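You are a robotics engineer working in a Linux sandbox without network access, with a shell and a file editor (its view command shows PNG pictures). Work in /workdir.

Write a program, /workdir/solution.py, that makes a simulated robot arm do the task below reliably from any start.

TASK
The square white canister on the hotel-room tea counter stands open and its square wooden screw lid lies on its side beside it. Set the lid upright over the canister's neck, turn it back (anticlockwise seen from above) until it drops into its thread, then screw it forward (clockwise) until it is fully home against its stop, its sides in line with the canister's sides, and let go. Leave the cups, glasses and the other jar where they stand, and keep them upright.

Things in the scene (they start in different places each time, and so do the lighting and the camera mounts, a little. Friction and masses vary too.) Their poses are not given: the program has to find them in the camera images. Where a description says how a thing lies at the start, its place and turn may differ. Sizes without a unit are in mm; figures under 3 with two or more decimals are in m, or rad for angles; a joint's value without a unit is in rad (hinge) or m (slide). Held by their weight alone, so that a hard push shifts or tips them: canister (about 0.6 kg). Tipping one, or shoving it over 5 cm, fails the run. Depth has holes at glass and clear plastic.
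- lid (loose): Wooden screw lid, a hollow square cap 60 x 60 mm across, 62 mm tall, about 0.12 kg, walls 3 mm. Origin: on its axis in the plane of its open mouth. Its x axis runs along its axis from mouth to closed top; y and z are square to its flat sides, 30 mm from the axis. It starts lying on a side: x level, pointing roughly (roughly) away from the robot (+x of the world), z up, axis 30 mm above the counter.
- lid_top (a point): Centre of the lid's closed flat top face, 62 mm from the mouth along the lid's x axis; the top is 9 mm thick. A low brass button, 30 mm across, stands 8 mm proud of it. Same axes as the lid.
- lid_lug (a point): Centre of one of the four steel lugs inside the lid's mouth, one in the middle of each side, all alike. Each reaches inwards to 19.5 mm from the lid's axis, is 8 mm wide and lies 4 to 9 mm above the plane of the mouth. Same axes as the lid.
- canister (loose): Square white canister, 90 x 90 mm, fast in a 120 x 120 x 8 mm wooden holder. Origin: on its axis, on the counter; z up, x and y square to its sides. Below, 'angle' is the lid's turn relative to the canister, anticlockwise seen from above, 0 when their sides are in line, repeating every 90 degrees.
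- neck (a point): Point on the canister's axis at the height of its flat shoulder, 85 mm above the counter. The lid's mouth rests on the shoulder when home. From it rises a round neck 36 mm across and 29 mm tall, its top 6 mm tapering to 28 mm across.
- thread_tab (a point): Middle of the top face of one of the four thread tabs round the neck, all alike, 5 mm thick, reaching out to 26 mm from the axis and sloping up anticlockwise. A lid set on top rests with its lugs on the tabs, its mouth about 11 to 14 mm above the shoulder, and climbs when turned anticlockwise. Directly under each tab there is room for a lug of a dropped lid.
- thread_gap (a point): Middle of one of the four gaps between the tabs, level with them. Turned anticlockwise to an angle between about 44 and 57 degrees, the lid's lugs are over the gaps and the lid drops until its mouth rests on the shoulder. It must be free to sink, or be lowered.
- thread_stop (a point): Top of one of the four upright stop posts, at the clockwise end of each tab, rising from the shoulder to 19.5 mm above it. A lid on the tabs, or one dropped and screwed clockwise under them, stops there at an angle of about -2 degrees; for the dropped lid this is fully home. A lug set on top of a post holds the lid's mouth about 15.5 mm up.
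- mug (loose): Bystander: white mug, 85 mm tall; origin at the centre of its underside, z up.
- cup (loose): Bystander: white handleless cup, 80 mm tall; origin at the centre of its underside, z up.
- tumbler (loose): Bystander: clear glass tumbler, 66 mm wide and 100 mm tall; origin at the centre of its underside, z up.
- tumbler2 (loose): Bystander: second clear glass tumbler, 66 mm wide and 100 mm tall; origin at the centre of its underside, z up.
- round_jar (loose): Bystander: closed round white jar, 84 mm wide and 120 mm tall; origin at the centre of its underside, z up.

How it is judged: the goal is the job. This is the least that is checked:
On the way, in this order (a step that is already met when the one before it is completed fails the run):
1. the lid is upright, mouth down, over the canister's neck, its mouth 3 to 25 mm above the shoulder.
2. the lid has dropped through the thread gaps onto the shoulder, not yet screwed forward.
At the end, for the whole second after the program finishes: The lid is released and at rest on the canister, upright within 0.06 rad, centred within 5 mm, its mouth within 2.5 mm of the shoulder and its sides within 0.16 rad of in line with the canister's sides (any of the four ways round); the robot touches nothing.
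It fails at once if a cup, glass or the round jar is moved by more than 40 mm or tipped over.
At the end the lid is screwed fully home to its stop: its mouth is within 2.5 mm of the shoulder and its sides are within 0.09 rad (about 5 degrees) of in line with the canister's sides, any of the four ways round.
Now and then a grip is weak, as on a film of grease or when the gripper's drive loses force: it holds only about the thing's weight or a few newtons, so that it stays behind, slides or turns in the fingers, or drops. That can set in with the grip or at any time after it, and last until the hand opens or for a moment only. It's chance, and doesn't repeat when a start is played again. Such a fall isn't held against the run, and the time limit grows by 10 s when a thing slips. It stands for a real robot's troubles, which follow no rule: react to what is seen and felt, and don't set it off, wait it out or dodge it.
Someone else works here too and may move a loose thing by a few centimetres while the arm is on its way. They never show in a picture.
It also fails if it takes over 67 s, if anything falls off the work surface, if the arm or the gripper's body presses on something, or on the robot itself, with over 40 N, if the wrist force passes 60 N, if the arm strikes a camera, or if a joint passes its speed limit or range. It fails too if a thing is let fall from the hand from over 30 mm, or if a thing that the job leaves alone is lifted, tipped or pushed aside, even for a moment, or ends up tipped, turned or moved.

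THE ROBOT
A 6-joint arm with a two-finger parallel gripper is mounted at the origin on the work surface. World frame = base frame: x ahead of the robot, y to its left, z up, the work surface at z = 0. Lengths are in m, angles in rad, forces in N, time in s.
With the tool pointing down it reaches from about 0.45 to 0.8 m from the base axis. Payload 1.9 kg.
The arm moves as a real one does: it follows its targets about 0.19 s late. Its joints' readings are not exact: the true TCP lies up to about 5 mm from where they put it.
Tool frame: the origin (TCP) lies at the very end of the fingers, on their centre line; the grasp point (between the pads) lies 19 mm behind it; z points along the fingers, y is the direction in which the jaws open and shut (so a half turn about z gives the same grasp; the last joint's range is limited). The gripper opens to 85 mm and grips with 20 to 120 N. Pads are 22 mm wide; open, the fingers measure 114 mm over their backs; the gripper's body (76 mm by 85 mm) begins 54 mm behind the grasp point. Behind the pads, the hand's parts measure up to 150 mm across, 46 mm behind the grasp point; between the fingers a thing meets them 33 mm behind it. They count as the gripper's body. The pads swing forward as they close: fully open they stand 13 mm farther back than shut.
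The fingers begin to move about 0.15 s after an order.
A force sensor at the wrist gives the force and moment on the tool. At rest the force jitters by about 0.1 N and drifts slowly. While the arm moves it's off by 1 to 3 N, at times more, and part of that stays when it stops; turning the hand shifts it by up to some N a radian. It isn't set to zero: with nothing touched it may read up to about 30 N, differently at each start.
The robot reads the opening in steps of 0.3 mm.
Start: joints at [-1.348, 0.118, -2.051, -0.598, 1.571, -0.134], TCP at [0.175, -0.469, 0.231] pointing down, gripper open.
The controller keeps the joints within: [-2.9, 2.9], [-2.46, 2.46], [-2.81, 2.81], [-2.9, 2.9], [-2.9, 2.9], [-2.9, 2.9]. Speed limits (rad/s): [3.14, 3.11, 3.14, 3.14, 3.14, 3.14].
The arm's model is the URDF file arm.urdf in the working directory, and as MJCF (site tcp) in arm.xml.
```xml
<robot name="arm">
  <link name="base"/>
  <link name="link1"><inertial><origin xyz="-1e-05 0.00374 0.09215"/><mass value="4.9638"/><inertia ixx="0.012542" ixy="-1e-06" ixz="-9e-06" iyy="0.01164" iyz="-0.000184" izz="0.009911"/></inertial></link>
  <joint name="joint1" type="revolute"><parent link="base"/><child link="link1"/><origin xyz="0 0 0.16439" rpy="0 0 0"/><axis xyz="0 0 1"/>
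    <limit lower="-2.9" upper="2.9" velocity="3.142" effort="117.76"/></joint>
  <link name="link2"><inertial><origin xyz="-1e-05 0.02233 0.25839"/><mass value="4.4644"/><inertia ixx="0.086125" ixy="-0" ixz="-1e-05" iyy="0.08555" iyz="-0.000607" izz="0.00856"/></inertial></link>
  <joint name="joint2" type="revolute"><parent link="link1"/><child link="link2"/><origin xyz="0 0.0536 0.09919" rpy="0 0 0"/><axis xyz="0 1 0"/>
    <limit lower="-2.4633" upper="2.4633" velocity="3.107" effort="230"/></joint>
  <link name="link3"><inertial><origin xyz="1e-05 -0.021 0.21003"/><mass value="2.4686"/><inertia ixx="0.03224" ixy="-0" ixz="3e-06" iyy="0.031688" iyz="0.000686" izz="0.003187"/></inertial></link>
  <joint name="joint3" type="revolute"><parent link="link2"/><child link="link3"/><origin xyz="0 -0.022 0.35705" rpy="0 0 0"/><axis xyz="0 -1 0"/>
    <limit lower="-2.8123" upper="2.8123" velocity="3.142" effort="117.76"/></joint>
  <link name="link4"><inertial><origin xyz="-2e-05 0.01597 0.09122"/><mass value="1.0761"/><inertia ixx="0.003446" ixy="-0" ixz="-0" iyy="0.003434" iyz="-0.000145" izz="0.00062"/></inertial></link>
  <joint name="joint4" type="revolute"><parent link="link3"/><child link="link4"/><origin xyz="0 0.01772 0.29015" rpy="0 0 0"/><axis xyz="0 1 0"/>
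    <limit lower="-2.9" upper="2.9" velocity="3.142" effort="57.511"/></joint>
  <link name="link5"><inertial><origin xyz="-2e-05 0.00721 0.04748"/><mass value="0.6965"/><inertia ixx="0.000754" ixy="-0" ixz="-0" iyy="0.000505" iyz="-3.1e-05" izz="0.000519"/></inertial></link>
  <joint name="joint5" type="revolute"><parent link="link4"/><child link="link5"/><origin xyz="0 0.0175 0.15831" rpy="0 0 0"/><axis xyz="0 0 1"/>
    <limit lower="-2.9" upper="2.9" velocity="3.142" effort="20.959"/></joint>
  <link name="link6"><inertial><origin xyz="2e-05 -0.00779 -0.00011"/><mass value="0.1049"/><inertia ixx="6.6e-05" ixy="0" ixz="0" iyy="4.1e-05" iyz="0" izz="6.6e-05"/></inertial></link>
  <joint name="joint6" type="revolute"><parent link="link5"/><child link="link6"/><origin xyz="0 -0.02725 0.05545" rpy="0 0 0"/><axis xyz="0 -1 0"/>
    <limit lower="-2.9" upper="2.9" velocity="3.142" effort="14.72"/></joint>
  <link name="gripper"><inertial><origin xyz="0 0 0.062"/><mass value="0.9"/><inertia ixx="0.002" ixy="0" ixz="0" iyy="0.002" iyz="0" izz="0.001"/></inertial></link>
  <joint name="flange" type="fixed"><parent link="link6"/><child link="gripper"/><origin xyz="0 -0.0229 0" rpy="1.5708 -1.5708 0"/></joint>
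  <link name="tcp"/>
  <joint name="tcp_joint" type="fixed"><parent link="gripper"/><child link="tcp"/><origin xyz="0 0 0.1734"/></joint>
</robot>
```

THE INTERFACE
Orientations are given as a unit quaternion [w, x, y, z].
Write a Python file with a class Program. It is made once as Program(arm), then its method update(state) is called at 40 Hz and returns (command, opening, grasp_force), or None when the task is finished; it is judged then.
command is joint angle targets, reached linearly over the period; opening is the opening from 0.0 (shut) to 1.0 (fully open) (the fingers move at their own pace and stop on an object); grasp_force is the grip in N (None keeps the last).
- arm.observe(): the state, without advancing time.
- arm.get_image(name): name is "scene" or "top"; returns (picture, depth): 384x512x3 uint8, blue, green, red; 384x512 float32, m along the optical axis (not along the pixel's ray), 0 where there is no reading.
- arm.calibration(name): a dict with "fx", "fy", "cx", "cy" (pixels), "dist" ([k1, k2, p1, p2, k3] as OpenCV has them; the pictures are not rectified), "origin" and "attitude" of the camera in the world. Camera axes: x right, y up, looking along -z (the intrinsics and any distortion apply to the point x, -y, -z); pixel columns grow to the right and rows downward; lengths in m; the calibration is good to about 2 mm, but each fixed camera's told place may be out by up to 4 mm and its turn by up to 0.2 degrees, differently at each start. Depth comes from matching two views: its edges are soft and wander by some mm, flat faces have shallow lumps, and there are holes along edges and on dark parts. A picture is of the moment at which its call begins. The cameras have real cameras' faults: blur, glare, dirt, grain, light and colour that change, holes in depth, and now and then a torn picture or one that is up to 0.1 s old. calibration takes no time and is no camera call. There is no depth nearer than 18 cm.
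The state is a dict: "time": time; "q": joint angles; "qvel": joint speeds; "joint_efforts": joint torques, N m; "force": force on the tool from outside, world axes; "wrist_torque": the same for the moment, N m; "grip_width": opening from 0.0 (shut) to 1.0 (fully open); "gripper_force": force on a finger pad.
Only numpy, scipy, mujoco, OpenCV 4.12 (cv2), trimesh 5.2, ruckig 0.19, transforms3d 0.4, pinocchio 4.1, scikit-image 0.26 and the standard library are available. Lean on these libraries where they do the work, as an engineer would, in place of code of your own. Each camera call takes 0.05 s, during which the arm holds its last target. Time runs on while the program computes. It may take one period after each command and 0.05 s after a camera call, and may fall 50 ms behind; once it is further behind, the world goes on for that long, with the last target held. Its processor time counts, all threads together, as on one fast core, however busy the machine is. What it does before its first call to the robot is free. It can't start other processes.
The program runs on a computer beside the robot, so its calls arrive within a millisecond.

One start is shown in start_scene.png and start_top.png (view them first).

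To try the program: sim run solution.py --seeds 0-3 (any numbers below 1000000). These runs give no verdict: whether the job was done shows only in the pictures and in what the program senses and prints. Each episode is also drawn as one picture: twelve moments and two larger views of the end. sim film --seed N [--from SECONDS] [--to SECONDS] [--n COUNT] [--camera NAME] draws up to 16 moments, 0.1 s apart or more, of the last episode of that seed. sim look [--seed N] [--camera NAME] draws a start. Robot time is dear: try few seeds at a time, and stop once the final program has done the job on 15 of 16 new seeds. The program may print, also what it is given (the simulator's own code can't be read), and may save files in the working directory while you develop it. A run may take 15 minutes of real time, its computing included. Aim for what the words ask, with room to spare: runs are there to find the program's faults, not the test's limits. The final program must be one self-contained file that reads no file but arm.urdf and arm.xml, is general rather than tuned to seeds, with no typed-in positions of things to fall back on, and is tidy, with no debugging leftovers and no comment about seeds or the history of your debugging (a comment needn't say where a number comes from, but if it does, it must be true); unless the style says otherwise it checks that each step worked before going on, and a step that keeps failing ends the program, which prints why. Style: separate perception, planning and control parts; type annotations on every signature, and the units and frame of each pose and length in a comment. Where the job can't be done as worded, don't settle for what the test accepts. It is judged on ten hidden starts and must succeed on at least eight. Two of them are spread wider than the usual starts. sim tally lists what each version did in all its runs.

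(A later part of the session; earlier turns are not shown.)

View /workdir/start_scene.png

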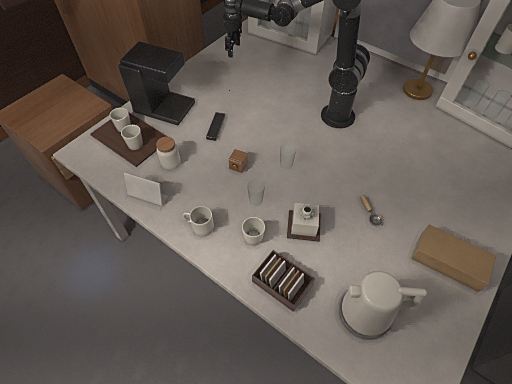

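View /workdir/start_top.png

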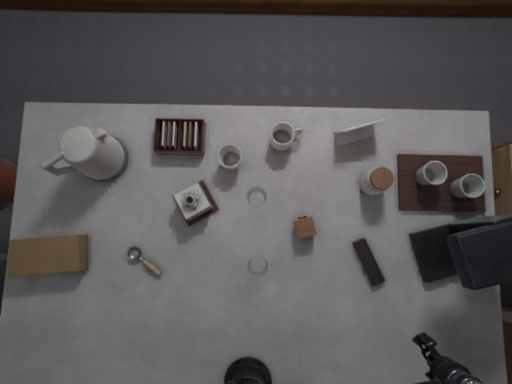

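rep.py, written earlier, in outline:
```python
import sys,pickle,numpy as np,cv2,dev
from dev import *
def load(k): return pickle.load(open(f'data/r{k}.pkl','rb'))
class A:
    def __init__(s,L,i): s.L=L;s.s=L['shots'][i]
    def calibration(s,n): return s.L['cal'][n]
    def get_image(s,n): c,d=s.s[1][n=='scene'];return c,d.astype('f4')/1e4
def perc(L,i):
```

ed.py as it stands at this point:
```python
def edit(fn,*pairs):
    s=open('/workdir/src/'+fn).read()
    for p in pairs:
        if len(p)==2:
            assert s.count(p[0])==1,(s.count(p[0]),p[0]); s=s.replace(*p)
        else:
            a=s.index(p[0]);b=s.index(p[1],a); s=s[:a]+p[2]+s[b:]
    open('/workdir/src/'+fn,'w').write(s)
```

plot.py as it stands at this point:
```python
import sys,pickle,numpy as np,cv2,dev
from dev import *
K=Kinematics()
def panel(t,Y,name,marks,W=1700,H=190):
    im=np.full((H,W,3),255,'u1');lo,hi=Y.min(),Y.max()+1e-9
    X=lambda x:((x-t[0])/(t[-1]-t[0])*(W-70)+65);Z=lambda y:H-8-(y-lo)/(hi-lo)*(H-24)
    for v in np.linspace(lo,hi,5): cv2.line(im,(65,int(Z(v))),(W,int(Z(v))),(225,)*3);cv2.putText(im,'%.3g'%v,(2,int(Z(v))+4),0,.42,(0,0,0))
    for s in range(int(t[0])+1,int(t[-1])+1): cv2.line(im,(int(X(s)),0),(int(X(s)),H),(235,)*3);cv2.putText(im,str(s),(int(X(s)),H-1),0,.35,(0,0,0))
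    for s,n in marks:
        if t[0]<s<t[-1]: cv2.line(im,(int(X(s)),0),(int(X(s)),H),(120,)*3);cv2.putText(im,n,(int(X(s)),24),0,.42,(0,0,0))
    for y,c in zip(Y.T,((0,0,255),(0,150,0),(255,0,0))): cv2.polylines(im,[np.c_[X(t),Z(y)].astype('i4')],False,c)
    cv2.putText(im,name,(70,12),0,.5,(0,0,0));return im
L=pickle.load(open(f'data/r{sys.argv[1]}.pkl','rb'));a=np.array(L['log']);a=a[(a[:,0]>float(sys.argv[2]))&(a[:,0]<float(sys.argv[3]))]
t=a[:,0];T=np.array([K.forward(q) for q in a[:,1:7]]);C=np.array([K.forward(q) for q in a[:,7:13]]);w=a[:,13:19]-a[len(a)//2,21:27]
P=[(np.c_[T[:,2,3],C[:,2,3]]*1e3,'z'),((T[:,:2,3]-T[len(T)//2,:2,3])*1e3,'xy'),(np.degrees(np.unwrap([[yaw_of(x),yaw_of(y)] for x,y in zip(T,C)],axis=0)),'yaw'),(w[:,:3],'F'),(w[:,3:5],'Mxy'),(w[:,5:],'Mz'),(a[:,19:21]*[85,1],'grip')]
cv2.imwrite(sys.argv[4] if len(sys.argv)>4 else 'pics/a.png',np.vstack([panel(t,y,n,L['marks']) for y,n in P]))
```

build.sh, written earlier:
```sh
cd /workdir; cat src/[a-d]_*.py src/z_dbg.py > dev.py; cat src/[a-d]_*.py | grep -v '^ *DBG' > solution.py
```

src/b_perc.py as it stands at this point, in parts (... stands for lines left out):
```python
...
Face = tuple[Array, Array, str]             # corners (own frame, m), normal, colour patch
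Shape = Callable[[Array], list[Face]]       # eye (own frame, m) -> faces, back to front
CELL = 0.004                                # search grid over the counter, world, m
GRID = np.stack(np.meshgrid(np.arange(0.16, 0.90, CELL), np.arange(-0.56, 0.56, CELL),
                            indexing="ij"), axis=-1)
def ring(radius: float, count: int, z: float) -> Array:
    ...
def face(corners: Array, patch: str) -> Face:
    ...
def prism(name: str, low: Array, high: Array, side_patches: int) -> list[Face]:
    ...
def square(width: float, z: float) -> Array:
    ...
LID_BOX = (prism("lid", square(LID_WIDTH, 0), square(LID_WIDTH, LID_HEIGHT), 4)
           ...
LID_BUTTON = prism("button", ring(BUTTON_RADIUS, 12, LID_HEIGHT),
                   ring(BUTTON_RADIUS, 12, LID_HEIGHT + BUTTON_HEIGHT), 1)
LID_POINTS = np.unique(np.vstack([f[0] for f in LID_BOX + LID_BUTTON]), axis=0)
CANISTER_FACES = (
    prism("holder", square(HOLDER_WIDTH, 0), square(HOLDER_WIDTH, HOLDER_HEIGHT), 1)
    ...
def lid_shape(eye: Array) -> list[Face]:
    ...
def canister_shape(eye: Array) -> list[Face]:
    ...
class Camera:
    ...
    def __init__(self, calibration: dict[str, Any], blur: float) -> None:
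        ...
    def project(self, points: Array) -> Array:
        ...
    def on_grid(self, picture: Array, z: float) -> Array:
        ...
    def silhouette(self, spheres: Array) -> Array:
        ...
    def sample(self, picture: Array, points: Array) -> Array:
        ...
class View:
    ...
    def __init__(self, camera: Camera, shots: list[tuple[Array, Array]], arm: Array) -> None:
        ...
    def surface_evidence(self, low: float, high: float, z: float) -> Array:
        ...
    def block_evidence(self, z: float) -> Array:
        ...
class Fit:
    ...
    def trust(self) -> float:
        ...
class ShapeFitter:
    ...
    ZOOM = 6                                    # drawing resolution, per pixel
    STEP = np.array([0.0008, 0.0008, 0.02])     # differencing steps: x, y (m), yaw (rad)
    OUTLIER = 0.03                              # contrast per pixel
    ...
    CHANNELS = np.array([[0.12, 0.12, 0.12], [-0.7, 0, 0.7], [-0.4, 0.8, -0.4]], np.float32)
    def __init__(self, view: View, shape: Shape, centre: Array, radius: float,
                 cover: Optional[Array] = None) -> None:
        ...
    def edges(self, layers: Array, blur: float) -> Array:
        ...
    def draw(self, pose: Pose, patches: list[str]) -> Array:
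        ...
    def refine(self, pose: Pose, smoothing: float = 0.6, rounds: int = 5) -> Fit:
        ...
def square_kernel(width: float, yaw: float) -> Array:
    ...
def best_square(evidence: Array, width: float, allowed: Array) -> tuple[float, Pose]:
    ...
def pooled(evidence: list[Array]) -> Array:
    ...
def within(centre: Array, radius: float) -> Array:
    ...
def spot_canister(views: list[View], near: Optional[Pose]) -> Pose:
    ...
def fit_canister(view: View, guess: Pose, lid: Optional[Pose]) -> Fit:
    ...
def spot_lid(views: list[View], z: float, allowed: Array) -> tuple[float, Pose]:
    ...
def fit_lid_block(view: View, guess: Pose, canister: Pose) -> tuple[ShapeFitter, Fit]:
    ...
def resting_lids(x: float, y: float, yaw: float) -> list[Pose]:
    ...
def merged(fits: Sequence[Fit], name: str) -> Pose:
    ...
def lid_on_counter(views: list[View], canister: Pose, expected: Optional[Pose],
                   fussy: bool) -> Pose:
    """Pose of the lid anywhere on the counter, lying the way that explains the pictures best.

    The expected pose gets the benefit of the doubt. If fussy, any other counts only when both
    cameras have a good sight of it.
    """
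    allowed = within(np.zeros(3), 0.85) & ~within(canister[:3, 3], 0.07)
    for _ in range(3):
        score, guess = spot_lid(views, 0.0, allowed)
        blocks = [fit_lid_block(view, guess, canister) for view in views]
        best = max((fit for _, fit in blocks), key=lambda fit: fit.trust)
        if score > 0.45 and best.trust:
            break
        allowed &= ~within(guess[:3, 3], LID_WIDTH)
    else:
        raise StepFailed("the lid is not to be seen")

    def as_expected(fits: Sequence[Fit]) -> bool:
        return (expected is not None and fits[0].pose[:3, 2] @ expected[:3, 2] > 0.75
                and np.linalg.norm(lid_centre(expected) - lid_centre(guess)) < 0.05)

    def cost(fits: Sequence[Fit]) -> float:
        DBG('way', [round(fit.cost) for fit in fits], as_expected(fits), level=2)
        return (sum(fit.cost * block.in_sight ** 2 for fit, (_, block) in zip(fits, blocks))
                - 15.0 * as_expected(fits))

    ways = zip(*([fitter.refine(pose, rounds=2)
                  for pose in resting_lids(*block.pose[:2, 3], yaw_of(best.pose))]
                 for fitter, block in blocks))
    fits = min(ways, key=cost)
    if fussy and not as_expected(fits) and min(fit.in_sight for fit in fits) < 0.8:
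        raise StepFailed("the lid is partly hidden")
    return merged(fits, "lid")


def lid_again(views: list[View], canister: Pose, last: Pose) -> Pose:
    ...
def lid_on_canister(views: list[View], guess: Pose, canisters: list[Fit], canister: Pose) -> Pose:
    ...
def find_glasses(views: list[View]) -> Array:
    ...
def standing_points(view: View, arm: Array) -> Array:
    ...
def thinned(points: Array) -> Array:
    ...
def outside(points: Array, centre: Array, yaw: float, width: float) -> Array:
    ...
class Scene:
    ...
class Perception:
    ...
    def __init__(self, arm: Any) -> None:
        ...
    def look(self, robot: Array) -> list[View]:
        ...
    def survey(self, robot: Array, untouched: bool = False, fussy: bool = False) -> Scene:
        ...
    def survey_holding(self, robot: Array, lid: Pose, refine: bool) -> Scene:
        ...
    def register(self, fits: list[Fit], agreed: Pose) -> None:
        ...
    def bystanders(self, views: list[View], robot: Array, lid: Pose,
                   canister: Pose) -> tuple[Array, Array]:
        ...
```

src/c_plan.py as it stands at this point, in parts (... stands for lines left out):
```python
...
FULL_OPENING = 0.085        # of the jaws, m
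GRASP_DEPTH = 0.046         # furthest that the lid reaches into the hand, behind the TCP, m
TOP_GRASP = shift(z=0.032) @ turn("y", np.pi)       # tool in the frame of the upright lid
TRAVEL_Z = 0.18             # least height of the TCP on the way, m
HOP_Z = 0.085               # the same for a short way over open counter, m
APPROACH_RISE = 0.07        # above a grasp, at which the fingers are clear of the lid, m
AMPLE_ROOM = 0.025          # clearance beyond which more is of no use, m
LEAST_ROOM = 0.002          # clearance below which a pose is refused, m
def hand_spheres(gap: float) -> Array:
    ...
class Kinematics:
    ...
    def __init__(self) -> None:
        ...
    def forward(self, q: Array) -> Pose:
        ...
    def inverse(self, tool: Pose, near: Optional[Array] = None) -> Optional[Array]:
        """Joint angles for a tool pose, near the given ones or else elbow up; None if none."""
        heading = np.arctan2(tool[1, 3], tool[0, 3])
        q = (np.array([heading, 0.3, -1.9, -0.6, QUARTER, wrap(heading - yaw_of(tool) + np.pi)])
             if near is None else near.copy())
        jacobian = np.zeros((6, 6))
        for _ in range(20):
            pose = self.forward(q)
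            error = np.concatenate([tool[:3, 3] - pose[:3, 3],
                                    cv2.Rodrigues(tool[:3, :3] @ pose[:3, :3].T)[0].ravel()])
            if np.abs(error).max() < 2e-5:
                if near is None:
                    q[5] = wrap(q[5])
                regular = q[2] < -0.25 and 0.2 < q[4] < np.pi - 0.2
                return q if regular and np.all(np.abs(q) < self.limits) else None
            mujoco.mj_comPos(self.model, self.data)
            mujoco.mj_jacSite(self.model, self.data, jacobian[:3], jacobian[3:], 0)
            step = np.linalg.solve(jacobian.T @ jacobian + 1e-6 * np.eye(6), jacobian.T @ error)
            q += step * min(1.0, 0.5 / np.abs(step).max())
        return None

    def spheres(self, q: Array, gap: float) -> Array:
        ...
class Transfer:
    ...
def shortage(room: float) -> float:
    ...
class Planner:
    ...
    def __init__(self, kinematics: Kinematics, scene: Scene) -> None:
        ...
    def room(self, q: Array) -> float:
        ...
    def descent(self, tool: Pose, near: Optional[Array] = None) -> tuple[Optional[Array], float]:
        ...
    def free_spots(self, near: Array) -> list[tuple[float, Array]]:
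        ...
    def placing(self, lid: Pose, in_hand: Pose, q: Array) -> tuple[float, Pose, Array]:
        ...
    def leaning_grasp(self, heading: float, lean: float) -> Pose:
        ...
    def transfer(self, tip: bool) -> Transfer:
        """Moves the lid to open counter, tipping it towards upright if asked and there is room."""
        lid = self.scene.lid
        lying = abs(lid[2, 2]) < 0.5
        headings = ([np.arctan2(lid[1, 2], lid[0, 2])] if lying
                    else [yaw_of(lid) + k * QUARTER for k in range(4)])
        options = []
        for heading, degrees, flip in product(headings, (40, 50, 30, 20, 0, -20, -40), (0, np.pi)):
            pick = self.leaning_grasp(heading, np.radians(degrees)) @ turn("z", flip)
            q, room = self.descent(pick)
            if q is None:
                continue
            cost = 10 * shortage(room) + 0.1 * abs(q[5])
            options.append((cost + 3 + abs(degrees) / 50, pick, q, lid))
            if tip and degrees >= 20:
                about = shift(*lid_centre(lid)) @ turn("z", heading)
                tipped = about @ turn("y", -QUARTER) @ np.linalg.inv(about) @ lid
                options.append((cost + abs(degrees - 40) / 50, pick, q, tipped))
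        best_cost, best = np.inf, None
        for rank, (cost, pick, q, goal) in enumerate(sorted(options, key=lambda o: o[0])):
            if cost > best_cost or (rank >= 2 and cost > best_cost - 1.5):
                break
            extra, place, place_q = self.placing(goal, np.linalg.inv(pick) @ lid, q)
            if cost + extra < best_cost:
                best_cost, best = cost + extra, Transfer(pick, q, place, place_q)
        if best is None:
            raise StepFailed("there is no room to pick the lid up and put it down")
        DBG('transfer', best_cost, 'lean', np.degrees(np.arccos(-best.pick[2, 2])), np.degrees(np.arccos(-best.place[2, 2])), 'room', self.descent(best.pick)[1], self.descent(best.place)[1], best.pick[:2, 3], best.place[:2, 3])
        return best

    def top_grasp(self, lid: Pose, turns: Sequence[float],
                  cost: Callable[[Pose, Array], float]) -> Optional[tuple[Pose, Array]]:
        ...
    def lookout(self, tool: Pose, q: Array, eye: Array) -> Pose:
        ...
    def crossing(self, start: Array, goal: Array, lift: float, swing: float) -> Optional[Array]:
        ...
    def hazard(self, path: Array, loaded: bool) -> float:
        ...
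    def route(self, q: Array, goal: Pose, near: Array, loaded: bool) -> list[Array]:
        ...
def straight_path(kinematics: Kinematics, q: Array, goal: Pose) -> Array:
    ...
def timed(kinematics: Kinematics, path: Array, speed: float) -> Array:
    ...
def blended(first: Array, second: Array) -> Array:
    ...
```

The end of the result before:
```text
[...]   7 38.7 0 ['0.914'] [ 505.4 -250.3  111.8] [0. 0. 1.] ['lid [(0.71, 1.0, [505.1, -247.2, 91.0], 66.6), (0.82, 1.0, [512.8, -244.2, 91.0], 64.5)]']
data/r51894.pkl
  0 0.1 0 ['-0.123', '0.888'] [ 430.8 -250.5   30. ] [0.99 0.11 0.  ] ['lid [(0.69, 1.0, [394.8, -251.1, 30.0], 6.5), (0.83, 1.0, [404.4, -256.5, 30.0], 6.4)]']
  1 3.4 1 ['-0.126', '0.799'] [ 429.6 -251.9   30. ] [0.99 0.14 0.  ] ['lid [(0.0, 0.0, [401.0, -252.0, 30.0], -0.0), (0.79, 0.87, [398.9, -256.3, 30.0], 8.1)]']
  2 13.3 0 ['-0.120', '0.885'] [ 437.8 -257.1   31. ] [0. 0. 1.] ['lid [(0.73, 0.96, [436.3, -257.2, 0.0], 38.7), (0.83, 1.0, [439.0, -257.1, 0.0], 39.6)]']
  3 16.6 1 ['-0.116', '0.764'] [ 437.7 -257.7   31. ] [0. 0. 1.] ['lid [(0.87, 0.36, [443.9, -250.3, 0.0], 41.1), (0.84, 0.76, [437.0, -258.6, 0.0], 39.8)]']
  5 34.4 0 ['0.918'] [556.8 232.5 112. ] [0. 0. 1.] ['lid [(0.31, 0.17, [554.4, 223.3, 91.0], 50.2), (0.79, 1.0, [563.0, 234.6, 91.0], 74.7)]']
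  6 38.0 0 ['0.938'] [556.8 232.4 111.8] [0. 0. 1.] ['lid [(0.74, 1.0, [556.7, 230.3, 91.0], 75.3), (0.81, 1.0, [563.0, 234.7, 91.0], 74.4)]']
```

```bash
cd /workdir; cat > t4.py <<'E'
from rep import *
import glob
for f in sorted(glob.glob('data/r*.pkl')):
    L=load(f[6:-4]);P,r=perc(L,0);c=lid_centre(L['shots'][1][4]['lid']);can=L['shots'][1][4]['canister']
    V=P.look(np.vstack([r,[*c,.08]]));allowed = within(np.zeros(3), 0.85) & ~within(can[:3, 3], 0.07);o=[]
    for _ in range(3):
        s,g=spot_lid(V,0.,allowed);allowed&=~within(g[:3,3],.06)
        o.append((round(s,2),g[:2,3].round(2).tolist(),[round(fit_lid_block(v,g,can)[1].quality,2) for v in V]))
    print(o)
E
python3 t4.py
cat > t5.py <<'E'
from rep import *
import collections,time
dev.DBG=lambda *a,**k:None
K=Kinematics();L=load('49806');base=L['shots'][1][4];rng=np.random.default_rng(0);q0=np.array([-1.348, 0.118, -2.051, -0.598, 1.571, -0.134]);eye=np.array([1.23,.48,1.2])
def selfgap(q):
    s=K.spheres(q,.085);n=len(hand_spheres(.085));a=np.vstack([s[:n],s[n+31:n+36],s[-3:]]);b=np.vstack([s[n:n+22],s[n+36:n+40]])
    g=(cdist(a[:,:3],b[:,:3])-a[:,3:]-b[:,3]).min();a=np.vstack([s[n+24:n+31],s[-6:-3]]);b=np.vstack([s[n:n+12],s[n+36:n+38]])
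    return min(g,(cdist(a[:,:3],b[:,:3])-a[:,3:]-b[:,3]).min())
for mode in ('start','any'):
  C=collections.Counter();G=[];TT=[]
  for it in range(150):
    while 1:
        gl=np.array([[rng.uniform(.62,.69),rng.uniform(-.05,.05)],[rng.uniform(.39,.48),rng.uniform(-.05,.05)]]);s=rng.choice([-1,1])
        l=np.array([rng.uniform(.36,.65),s*rng.uniform(.05,.34)]);c=np.array([rng.uniform(.36,.63),-s*rng.uniform(.06,.31)])
        tall=base['clutter'][:,:2]
        if cdist([l],gl).min()>.1 and cdist([c],gl).min()>.125 and np.linalg.norm(l-c)>.15 and cdist([l,c],tall).min()>.07: break
    yaw=rng.uniform(-1,1) if mode=='start' else rng.uniform(-3.14,3.14)
    lid=resting_lids(*l,yaw)[2 if mode=='start' or it%5 else 1];sc=Scene(lid,shift(*c)@turn('z',rng.uniform(0,1.57)),gl,base['clutter']);pl=Planner(K,sc);st='transfer'
    try:
        t=time.process_time();tr=pl.transfer(True);TT.append(time.process_time()-t);st='r1';paths=pl.route(q0,pl.lookout(tr.pick,tr.pick_q,eye),tr.pick_q,False)
        st='r2';paths+=pl.route(tr.pick_q,moved(tr.place,(0,0,.03)),tr.place_q,True)
        new=tr.place@np.linalg.inv(tr.pick)@lid;room=pl.descent(tr.pick)[1]
        if room<.01:C['tight']+=1
        if new[2,2]<.5: C['relocate' if abs(new[2,2]-lid[2,2])<.1 else 'half']+=1;continue
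        sc.lid=new;st='top';g=pl.top_grasp(new,[],lambda t,q:abs(q[5]));paths+=pl.route(tr.place_q,pl.lookout(*g,eye),g[1],False)
        st='can';h=pl.top_grasp(sc.canister@shift(z=.085)@turn('z',.38),[-.6,.75],lambda t,q:abs(q[5]));st='r3';paths+=pl.route(g[1],moved(h[0],(0,0,.063)),h[1],True)
        C['ok']+=1;G.append(min(selfgap(q) for p in paths for q in p[::2]))
    except (StepFailed,TypeError) as e: C[st]+=1;print(mode,st,e,l,c,round(yaw,2),gl.round(2).tolist())
  print(mode,C,np.sort(G)[:6],max(TT))
E
python3 t5.py
```

```text
[(0.56, [0.79, 0.29], [0.19, 0.08]), (0.44, [0.79, 0.2], [0.19, 0.16]), (0.39, [0.48, -0.56], [0.28, 0.13])]
[(0.54, [0.79, 0.21], [0.26, 0.17]), (0.53, [0.79, 0.28], [0.14, 0.29]), (0.44, [0.48, -0.56], [0.41, 0.41])]
[(0.58, [0.79, 0.29], [0.13, 0.1]), (0.48, [0.82, 0.2], [0.35, 0.16]), (0.4, [0.66, -0.38], [0.31, 0.23])]
[(0.59, [0.79, 0.29], [0.18, 0.1]), (0.53, [0.79, 0.21], [0.17, 0.15]), (0.46, [0.48, -0.56], [0.52, 0.28])]
[(0.59, [0.79, 0.21], [0.08, 0.08]), (0.56, [0.79, 0.28], [0.19, 0.05]), (0.46, [0.7, -0.44], [0.34, 0.14])]
[(0.54, [0.78, 0.21], [0.22, 0.15]), (0.47, [0.79, 0.29], [0.15, 0.29]), (0.42, [0.47, -0.56], [0.55, 0.16])]
[(0.55, [0.8, 0.21], [0.21, 0.25]), (0.54, [0.79, 0.29], [0.15, 0.3]), (0.36, [0.68, -0.36], [0.21, 0.12])]
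[(0.6, [0.79, 0.29], [0.18, 0.15]), (0.55, [0.79, 0.21], [0.09, 0.25]), (0.33, [0.72, -0.2], [0.27, 0.24])]
start transfer there is no room to pick the lid up and put it down [0.367 0.097] [ 0.599 -0.257] 0.11 [[0.64, 0.04], [0.41, 0.0]]
start transfer there is no room to pick the lid up and put it down [ 0.409 -0.119] [0.526 0.21 ] -0.24 [[0.67, -0.0], [0.47, -0.03]]
start Counter({'ok': 140, 'relocate': 8, 'transfer': 2, 'tight': 2}) [0.032 0.035 0.037 0.038 0.041 0.046] 0.24235470699999695
any Counter({'ok': 110, 'half': 30, 'relocate': 10}) [-0.038 -0.031 -0.025 -0.004  0.004  0.004] 0.2968831279999975
```

```bash
cd /workdir; python3 - <<'E'
from ed import edit
edit('b_perc.py',("if score > 0.45 and best.trust:","if best.trust and score + best.quality > 1.15:"))
edit('c_plan.py',
('''        for heading, degrees, flip in product(headings, (40, 50, 30, 20, 0, -20, -40), (0, np.pi)):
            pick = self.leaning_grasp(heading, np.radians(degrees)) @ turn("z", flip)
''','''        # Lean (degrees) and offset (tool frame, m); shallow grasps keep the knuckles above a glass.
        grasps = [(degrees, shift()) for degrees in (40, 50, 30, 20, 0, -20, -40)]
        grasps += [(0, shift(x, 0, -0.024)) for x in (-0.014, 0.0, 0.012)]
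        for heading, (degrees, offset), flip in product(headings, grasps, (0, np.pi)):
            pick = self.leaning_grasp(heading, np.radians(degrees)) @ offset @ turn("z", flip)
'''),
("cost = 10 * shortage(room) + 0.1 * abs(q[5])","cost = 10 * shortage(room) + 0.1 * abs(q[5]) + 30 * np.linalg.norm(offset[:3, 3])"),
("regular = q[2] < -0.25 and 0.2 < q[4] < np.pi - 0.2","""# Neither stretched out, nor folded onto itself, nor at the wrist's singularity.
                regular = -2.62 < q[2] < -0.25 and abs(q[3]) < 2.1 and 0.2 < q[4] < np.pi - 0.2"""),
)
E
sh build.sh; python3 t5.py; mkdir -p old; mv data/r* old/; sim run dev.py --seeds 16,18,20-25 | grep -v drawn
```

```text
start transfer there is no room to pick the lid up and put it down [0.367 0.097] [ 0.599 -0.257] 0.11 [[0.64, 0.04], [0.41, 0.0]]
start transfer there is no room to pick the lid up and put it down [ 0.365 -0.088] [0.43  0.278] -0.36 [[0.69, -0.02], [0.46, -0.02]]
start r3 'NoneType' object is not subscriptable [0.426 0.3  ] [ 0.363 -0.109] 0.95 [[0.67, 0.05], [0.4, 0.03]]
start r3 'NoneType' object is not subscriptable [ 0.555 -0.18 ] [0.362 0.075] 0.36 [[0.67, -0.03], [0.44, -0.04]]
start r3 'NoneType' object is not subscriptable [ 0.565 -0.186] [0.368 0.071] -0.41 [[0.69, -0.04], [0.45, -0.03]]
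start Counter({'ok': 137, 'relocate': 8, 'r3': 3, 'tight': 3, 'transfer': 2}) [0.037 0.041 0.046 0.046 0.046 0.047] 0.24276527700000372
any Counter({'ok': 105, 'half': 30, 'relocate': 15}) [0.034 0.034 0.038 0.038 0.038 0.04 ] 0.33524657899999966
seed 16: ran (42.18 s, 4.75 s of it while the program computed)
  peaks (forces smoothed over 0.04 s; joint_speed as a share of its limit): {'wrist_N': 7.38, 'joint_speed': 0.51}; upsets: ['lid was moved 20 mm at 2.7 s']
  printed:
      0.1 transfer 0.532 lean 40.000 50.000 room 0.040 0.034 [0.524 0.115] [0.521 0.125]
      4.1 approach 0.095 [18.511 -5.596  0.   ] 0.040 0.040
      4.1 transfer 0.483 lean 40.000 50.000 room 0.040 0.037 [0.542 0.11 ] [0.541 0.105]
      6.1 approach 0.095 [-0.356  0.253  0.   ] 0.040 0.040
     15.0 laid True -0.150
     16.9 put error [ 0.839  0.899 -0.   ]
     20.1 approach 0.102 [-0.322  0.464  0.   ] 0.053 0.053
     25.2 line up [ 0.747 -0.379 -0.   ] -0.564 resid [-0.217  0.494  0.   ] yaw err -2.812
     29.3 seated True 14.618 [-0.922  0.065  4.751  0.103  0.151  0.005]
     32.5 drop 50.500 13.518 [0.254 0.411 5.179 0.174 0.137 0.051]
     34.9 stop True -0.423 [-0.017  0.033] [-0.817  3.139  8.107  0.67  -0.362  0.09 ]
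     37.3 seating 0.161 -0.534 -3.245
    The lid is home.
    DONE at 37.3
     40.1 seating 0.314 -0.455 -2.368
    CHECK canister moved [-1.008 -0.062] -2.8 glasses [5.657 4.   ]
    log 45832
seed 18: ran (41.65 s, 4.65 s of it while the program computed)
  peaks (forces smoothed over 0.04 s; joint_speed as a share of its limit): {'wrist_N': 8.87, 'joint_speed': 0.51}; upsets: ['lid was moved 35 mm at 3.3 s']
  printed:
      0.1 transfer 0.519 lean 40.000 50.000 room 0.040 0.045 [0.577 0.206] [0.582 0.195]
      4.5 approach 0.095 [30.168 17.355  0.   ] 0.040 0.040
      4.5 transfer 0.738 lean 30.000 60.000 room 0.041 0.041 [0.607 0.223] [0.602 0.214]
      6.5 approach 0.094 [-0.22   0.055  0.   ] 0.041 0.041
     14.2 laid True 3.833
     16.0 put error [-0.079 -2.189 -0.   ]
     19.3 approach 0.102 [1.857 1.06  0.   ] 0.053 0.053
     24.4 line up [ 1.938 -1.479 -0.   ] -0.572 resid [ 0.986 -1.361  0.   ] yaw err -1.102
     28.7 seated True 13.745 [-2.738  0.792  5.526  0.152  0.592 -0.009]
     31.9 drop 50.500 13.451 [-0.495 -0.451  5.339 -0.036  0.278  0.054]
     34.2 stop True 0.359 [-0.227  0.002] [-1.472  0.052  8.599  0.094  0.277  0.004]
     36.8 seating 0.751 -0.996 -1.534
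    The lid is home.
    DONE at 36.75
     39.6 seating 0.431 -5.185 -2.015
    CHECK canister moved [ 2.319 -0.   ] -2.2 glasses [0. 0.]
    log 47152
seed 20: ran (41.83 s, 4.78 s of it while the program computed)
  peaks (forces smoothed over 0.04 s; joint_speed as a share of its limit): {'wrist_N': 12.66, 'joint_speed': 0.51}; upsets: ['lid was moved 26 mm at 2.9 s']
  printed:
      0.1 transfer 0.624 lean 40.000 50.000 room 0.040 0.040 [0.447 0.151] [0.5   0.205]
      4.3 approach 0.095 [-20.968  15.299   0.   ] 0.040 0.040
      4.3 transfer 0.642 lean 40.000 50.000 room 0.040 0.045 [0.426 0.166] [0.443 0.156]
      6.2 approach 0.095 [ 0.711 -0.96   0.   ] 0.040 0.040
     15.2 laid True 0.700
     17.0 put error [0.407 3.648 0.   ]
     19.8 approach 0.102 [ 1.371 -0.082  0.   ] 0.053 0.053
     25.7 line up [-1.944  0.183 -0.   ] -0.083 resid [-3.822 -0.481  0.   ] yaw err 3.380
     28.9 seated True 21.118 [-2.6    1.477  7.902  0.242  0.517 -0.01 ]
     32.1 drop 50.500 13.225 [-2.825 -1.008  4.753  0.049  0.029  0.058]
     34.9 stop True -2.515 [-0.185  0.155] [ 2.749  2.176  7.494  0.336 -0.406  0.014]
     37.0 seating 0.118 -1.844 -2.262
    The lid is home.
    DONE at 36.95
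     39.7 seating 0.813 -2.741 -1.884
    CHECK canister moved [-3.83  -4.439] -2.4 glasses [4. 0.]
    log 51803
seed 21: ran (40.55 s, 4.2 s of it while the program computed)
  peaks (forces smoothed over 0.04 s; joint_speed as a share of its limit): {'wrist_N': 6.77, 'joint_speed': 0.51}
  printed:
      0.1 transfer 0.496 lean 40.000 50.000 room 0.040 0.045 [ 0.559 -0.201] [ 0.563 -0.196]
      3.8 approach 0.095 [ 0.32  -0.427  0.   ] 0.040 0.040
     12.3 laid True 0.828
     14.0 put error [ 1.871 -1.12  -0.   ]
     17.0 approach 0.102 [ 0.131 -1.167  0.   ] 0.053 0.053
     22.6 line up [-1.521 -0.734 -0.   ] 0.044 resid [-2.699 -0.245  0.   ] yaw err -0.142
     26.8 seated True 13.989 [-1.116 -0.395  6.067 -0.072  0.235  0.008]
     30.0 drop 50.500 13.502 [-1.599 -0.514  6.334 -0.244  0.24  -0.117]
     32.6 stop True -1.614 [ 0.198 -0.115] [ 0.753 -1.061  6.604 -0.033  0.015  0.147]
     34.8 seating 0.021 -2.852 -2.952
    The lid is home.
    DONE at 34.8
     38.4 seating 0.323 -3.815 -2.253
    CHECK canister moved [-0.605  0.169] -1.8 glasses [4. 0.]
    log 51665
seed 22: ran (41.19 s, 3.89 s of it while the program computed)
  peaks (forces smoothed over 0.04 s; joint_speed as a share of its limit): {'wrist_N': 7.32, 'joint_speed': 0.51}
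  printed:
      0.1 transfer 2.077 lean 20.000 70.000 room 0.040 0.025 [0.647 0.225] [0.603 0.212]
      4.5 approach 0.092 [-0.761 -0.05   0.   ] 0.040 0.040
     13.5 laid True -1.636
     15.2 put error [ 3.974 -0.72  -0.   ]
     18.5 approach 0.102 [-0.235  0.461  0.   ] 0.053 0.053
     23.9 line up [ 4.869  1.029 -0.   ] 0.052 resid [2.176 0.419 0.   ] yaw err -0.467
     28.3 seated True 13.340 [-0.911  0.411  5.539  0.125  0.22   0.005]
     31.5 drop 50.500 13.530 [-0.369  0.211  6.112  0.046  0.196  0.048]
     34.2 stop True -2.478 [-0.005  0.005] [-0.696  0.484  8.513  0.351 -0.088  0.084]
     36.4 seating 0.011 -3.291 0.485
    The lid is home.
    DONE at 36.4417
     39.1 seating 1.258 -1.889 -0.671
    CHECK canister moved [-0.228  0.09 ] -1.6 glasses [0. 0.]
    log 46322
seed 23: ran (42.18 s, 4.78 s of it while the program computed)
  peaks (forces smoothed over 0.04 s; joint_speed as a share of its limit): {'wrist_N': 7.83, 'joint_speed': 0.51}; upsets: ['lid was moved 27 mm at 2.3 s']
  printed:
      0.1 transfer 0.730 lean 30.000 60.000 room 0.041 0.041 [ 0.594 -0.238] [ 0.584 -0.236]
      3.7 approach 0.094 [22.342 15.891  0.   ] 0.041 0.041
      3.7 transfer 0.736 lean 30.000 60.000 room 0.041 0.041 [ 0.616 -0.222] [ 0.604 -0.215]
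      5.6 approach 0.094 [ 0.339 -0.08   0.   ] 0.041 0.041
     13.2 laid True 2.536
     14.9 put error [2.731 1.453 0.   ]
     18.1 approach 0.102 [ 0.319 -0.918  0.   ] 0.053 0.053
     23.9 line up [-0.832  2.751 -0.   ] 0.107 resid [-1.196  2.31   0.   ] yaw err -0.202
     28.2 seated True 14.344 [-0.948 -0.378  4.989 -0.089  0.216  0.003]
     31.4 drop 50.500 13.510 [-3.209 -0.509  5.19  -0.211  0.209 -0.065]
     34.1 stop True -2.012 [-0.04   0.026] [ 0.572 -2.326  9.212 -0.059  0.285  0.067]
     36.2 seating 0.008 -2.913 -2.043
    The lid is home.
    DONE at 36.2167
     40.0 seating 1.063 -2.370 -1.349
    CHECK canister moved [-0.127  0.138] -2.0 glasses [0.    5.657]
    log 49573
seed 24: ran (41.73 s, 4.88 s of it while the program computed)
  peaks (forces smoothed over 0.04 s; joint_speed as a share of its limit): {'wrist_N': 7.39, 'joint_speed': 0.51}; upsets: ['lid was moved 35 mm at 2.9 s']
  printed:
      0.1 transfer 4.095 lean 20.000 70.000 room 0.013 0.025 [0.546 0.124] [0.503 0.152]
      4.2 approach 0.092 [-31.436 -13.164   0.   ] 0.011 0.013
      4.2 transfer 1.911 lean 20.000 70.000 room 0.028 0.025 [0.514 0.111] [0.503 0.152]
      6.2 approach 0.092 [-0.29  -0.273  0.   ] 0.025 0.028
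     14.1 laid True -0.279
     15.8 put error [ 3.874 -1.648  0.   ]
     19.2 approach 0.102 [1.789 2.388 0.   ] 0.053 0.053
     24.8 line up [ 2.406 -4.073 -0.   ] -0.343 resid [ 0.008 -3.433  0.   ] yaw err -0.618
     28.9 seated True 14.672 [-1.373  2.484  5.062  0.581  0.313 -0.007]
     32.1 drop 50.500 13.469 [-1.097 -0.799  5.172  0.136  0.276  0.044]
     34.7 stop True -1.310 [-0.062  0.066] [ 0.979  3.728  7.314  0.685 -0.458  0.077]
     36.9 seating 0.889 -2.423 -2.619
    The lid is home.
    DONE at 36.9333
     39.6 seating 0.884 -2.348 -2.361
    CHECK canister moved [-1.798 -3.415] -2.1 glasses [4. 0.]
    log 51004
seed 25: ran (52.33 s, 5.76 s of it while the program computed)
  peaks (forces smoothed over 0.04 s; joint_speed as a share of its limit): {'wrist_N': 6.89, 'joint_speed': 0.51}
  printed:
      0.1 transfer 3.766 lean 20.000 20.000 room 0.026 0.043 [ 0.586 -0.31 ] [ 0.545 -0.255]
      3.7 approach 0.095 [-1.603 -0.374  0.   ] 0.026 0.026
     10.9 laid True 0.342
     12.8 put error [ 0.753 -4.107  0.   ]
     12.8 transfer 0.531 lean 40.000 50.000 room 0.040 0.045 [ 0.54  -0.255] [ 0.542 -0.256]
     15.6 approach 0.095 [-2.024 -1.672  0.   ] 0.040 0.040
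     23.7 laid True -0.022
     25.4 put error [4.893 0.925 0.   ]
     28.6 approach 0.102 [-0.881 -0.095  0.   ] 0.053 0.053
     34.4 line up [ 1.772  3.327 -0.   ] -0.025 resid [-0.43   5.188  0.   ] yaw err -1.471
     38.6 seated True 14.353 [-1.243 -0.47   5.121 -0.073  0.274  0.004]
     41.8 drop 50.500 13.485 [-0.926  0.018  4.906 -0.189  0.227 -0.055]
     44.3 stop True -0.586 [0.078 0.002] [ 0.974 -0.491  7.74   0.085 -0.097  0.116]
     46.6 seating 0.031 -4.719 -1.761
    The lid is home.
    DONE at 46.625
     50.2 seating 0.394 -5.253 -1.968
    CHECK canister moved [-1.492  0.2  ] -2.3 glasses [0.    5.657]
    log 46155
8 run
```

```bash
cd /workdir; python3 plot.py 51803 20.5 33 pics/b.png; sed -i 's/regular = -2.62 < q\[2\] < -0.25/regular = q[2] < -0.25/' src/c_plan.py; sh build.sh; python3 t5.py; sim tally | tail -20
```

View /workdir/pics/b.png

```text
version 1, probe.py: 8 runs, on seeds 0-7; peak wrist force 0 N, highest fall 0 mm, largest shift of a thing to be left alone 0 mm
version 2, dev.py: 1 runs, on seeds 1; peak wrist force 0 N, highest fall 0 mm, largest shift of a thing to be left alone 0 mm
version 3, dev.py: 1 runs, on seeds 1; peak wrist force 13 N, highest fall 0 mm, largest shift of a thing to be left alone 0 mm
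version 4, dev40.py: 2 runs, on seeds 1-2; peak wrist force 10 N, highest fall 0 mm, largest shift of a thing to be left alone 0 mm
version 5, dev.py: 4 runs, on seeds 0-3; peak wrist force 8 N, highest fall 0 mm, largest shift of a thing to be left alone 0 mm
version 6, dev.py: 6 runs, on seeds 4-9; peak wrist force 13 N, highest fall 0 mm, largest shift of a thing to be left alone 0 mm
version 7, dev.py: 6 runs, on seeds 4-5,7-8,10-11; peak wrist force 10 N, highest fall 0 mm, largest shift of a thing to be left alone 0 mm
version 8, dev.py: 8 runs, on seeds 12-19; peak wrist force 12 N, highest fall 0 mm, largest shift of a thing to be left alone 0 mm
version 9, dev.py: 8 runs, on seeds 16,18,20-25; peak wrist force 13 N, highest fall 0 mm, largest shift of a thing to be left alone 0 mm
The program as it stands hasn't run.
Traceback (most recent call last):
  File "/workdir/t5.py", line 4, in <module>
    K=Kinematics();L=load('49806');base=L['shots'][1][4];rng=np.random.default_rng(0);q0=np.array([-1.348, 0.118, -2.051, -0.598, 1.571, -0.134]);eye=np.array([1.23,.48,1.2])
                     ~~~~^^^^^^^^^
  File "/workdir/rep.py", line 3, in load
    def load(k): return pickle.load(open(f'data/r{k}.pkl','rb'))
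                                    ~~~~^^^^^^^^^^^^^^^^^^^^^^^
FileNotFoundError: [Errno 2] No such file or directory: 'data/r49806.pkl'
```

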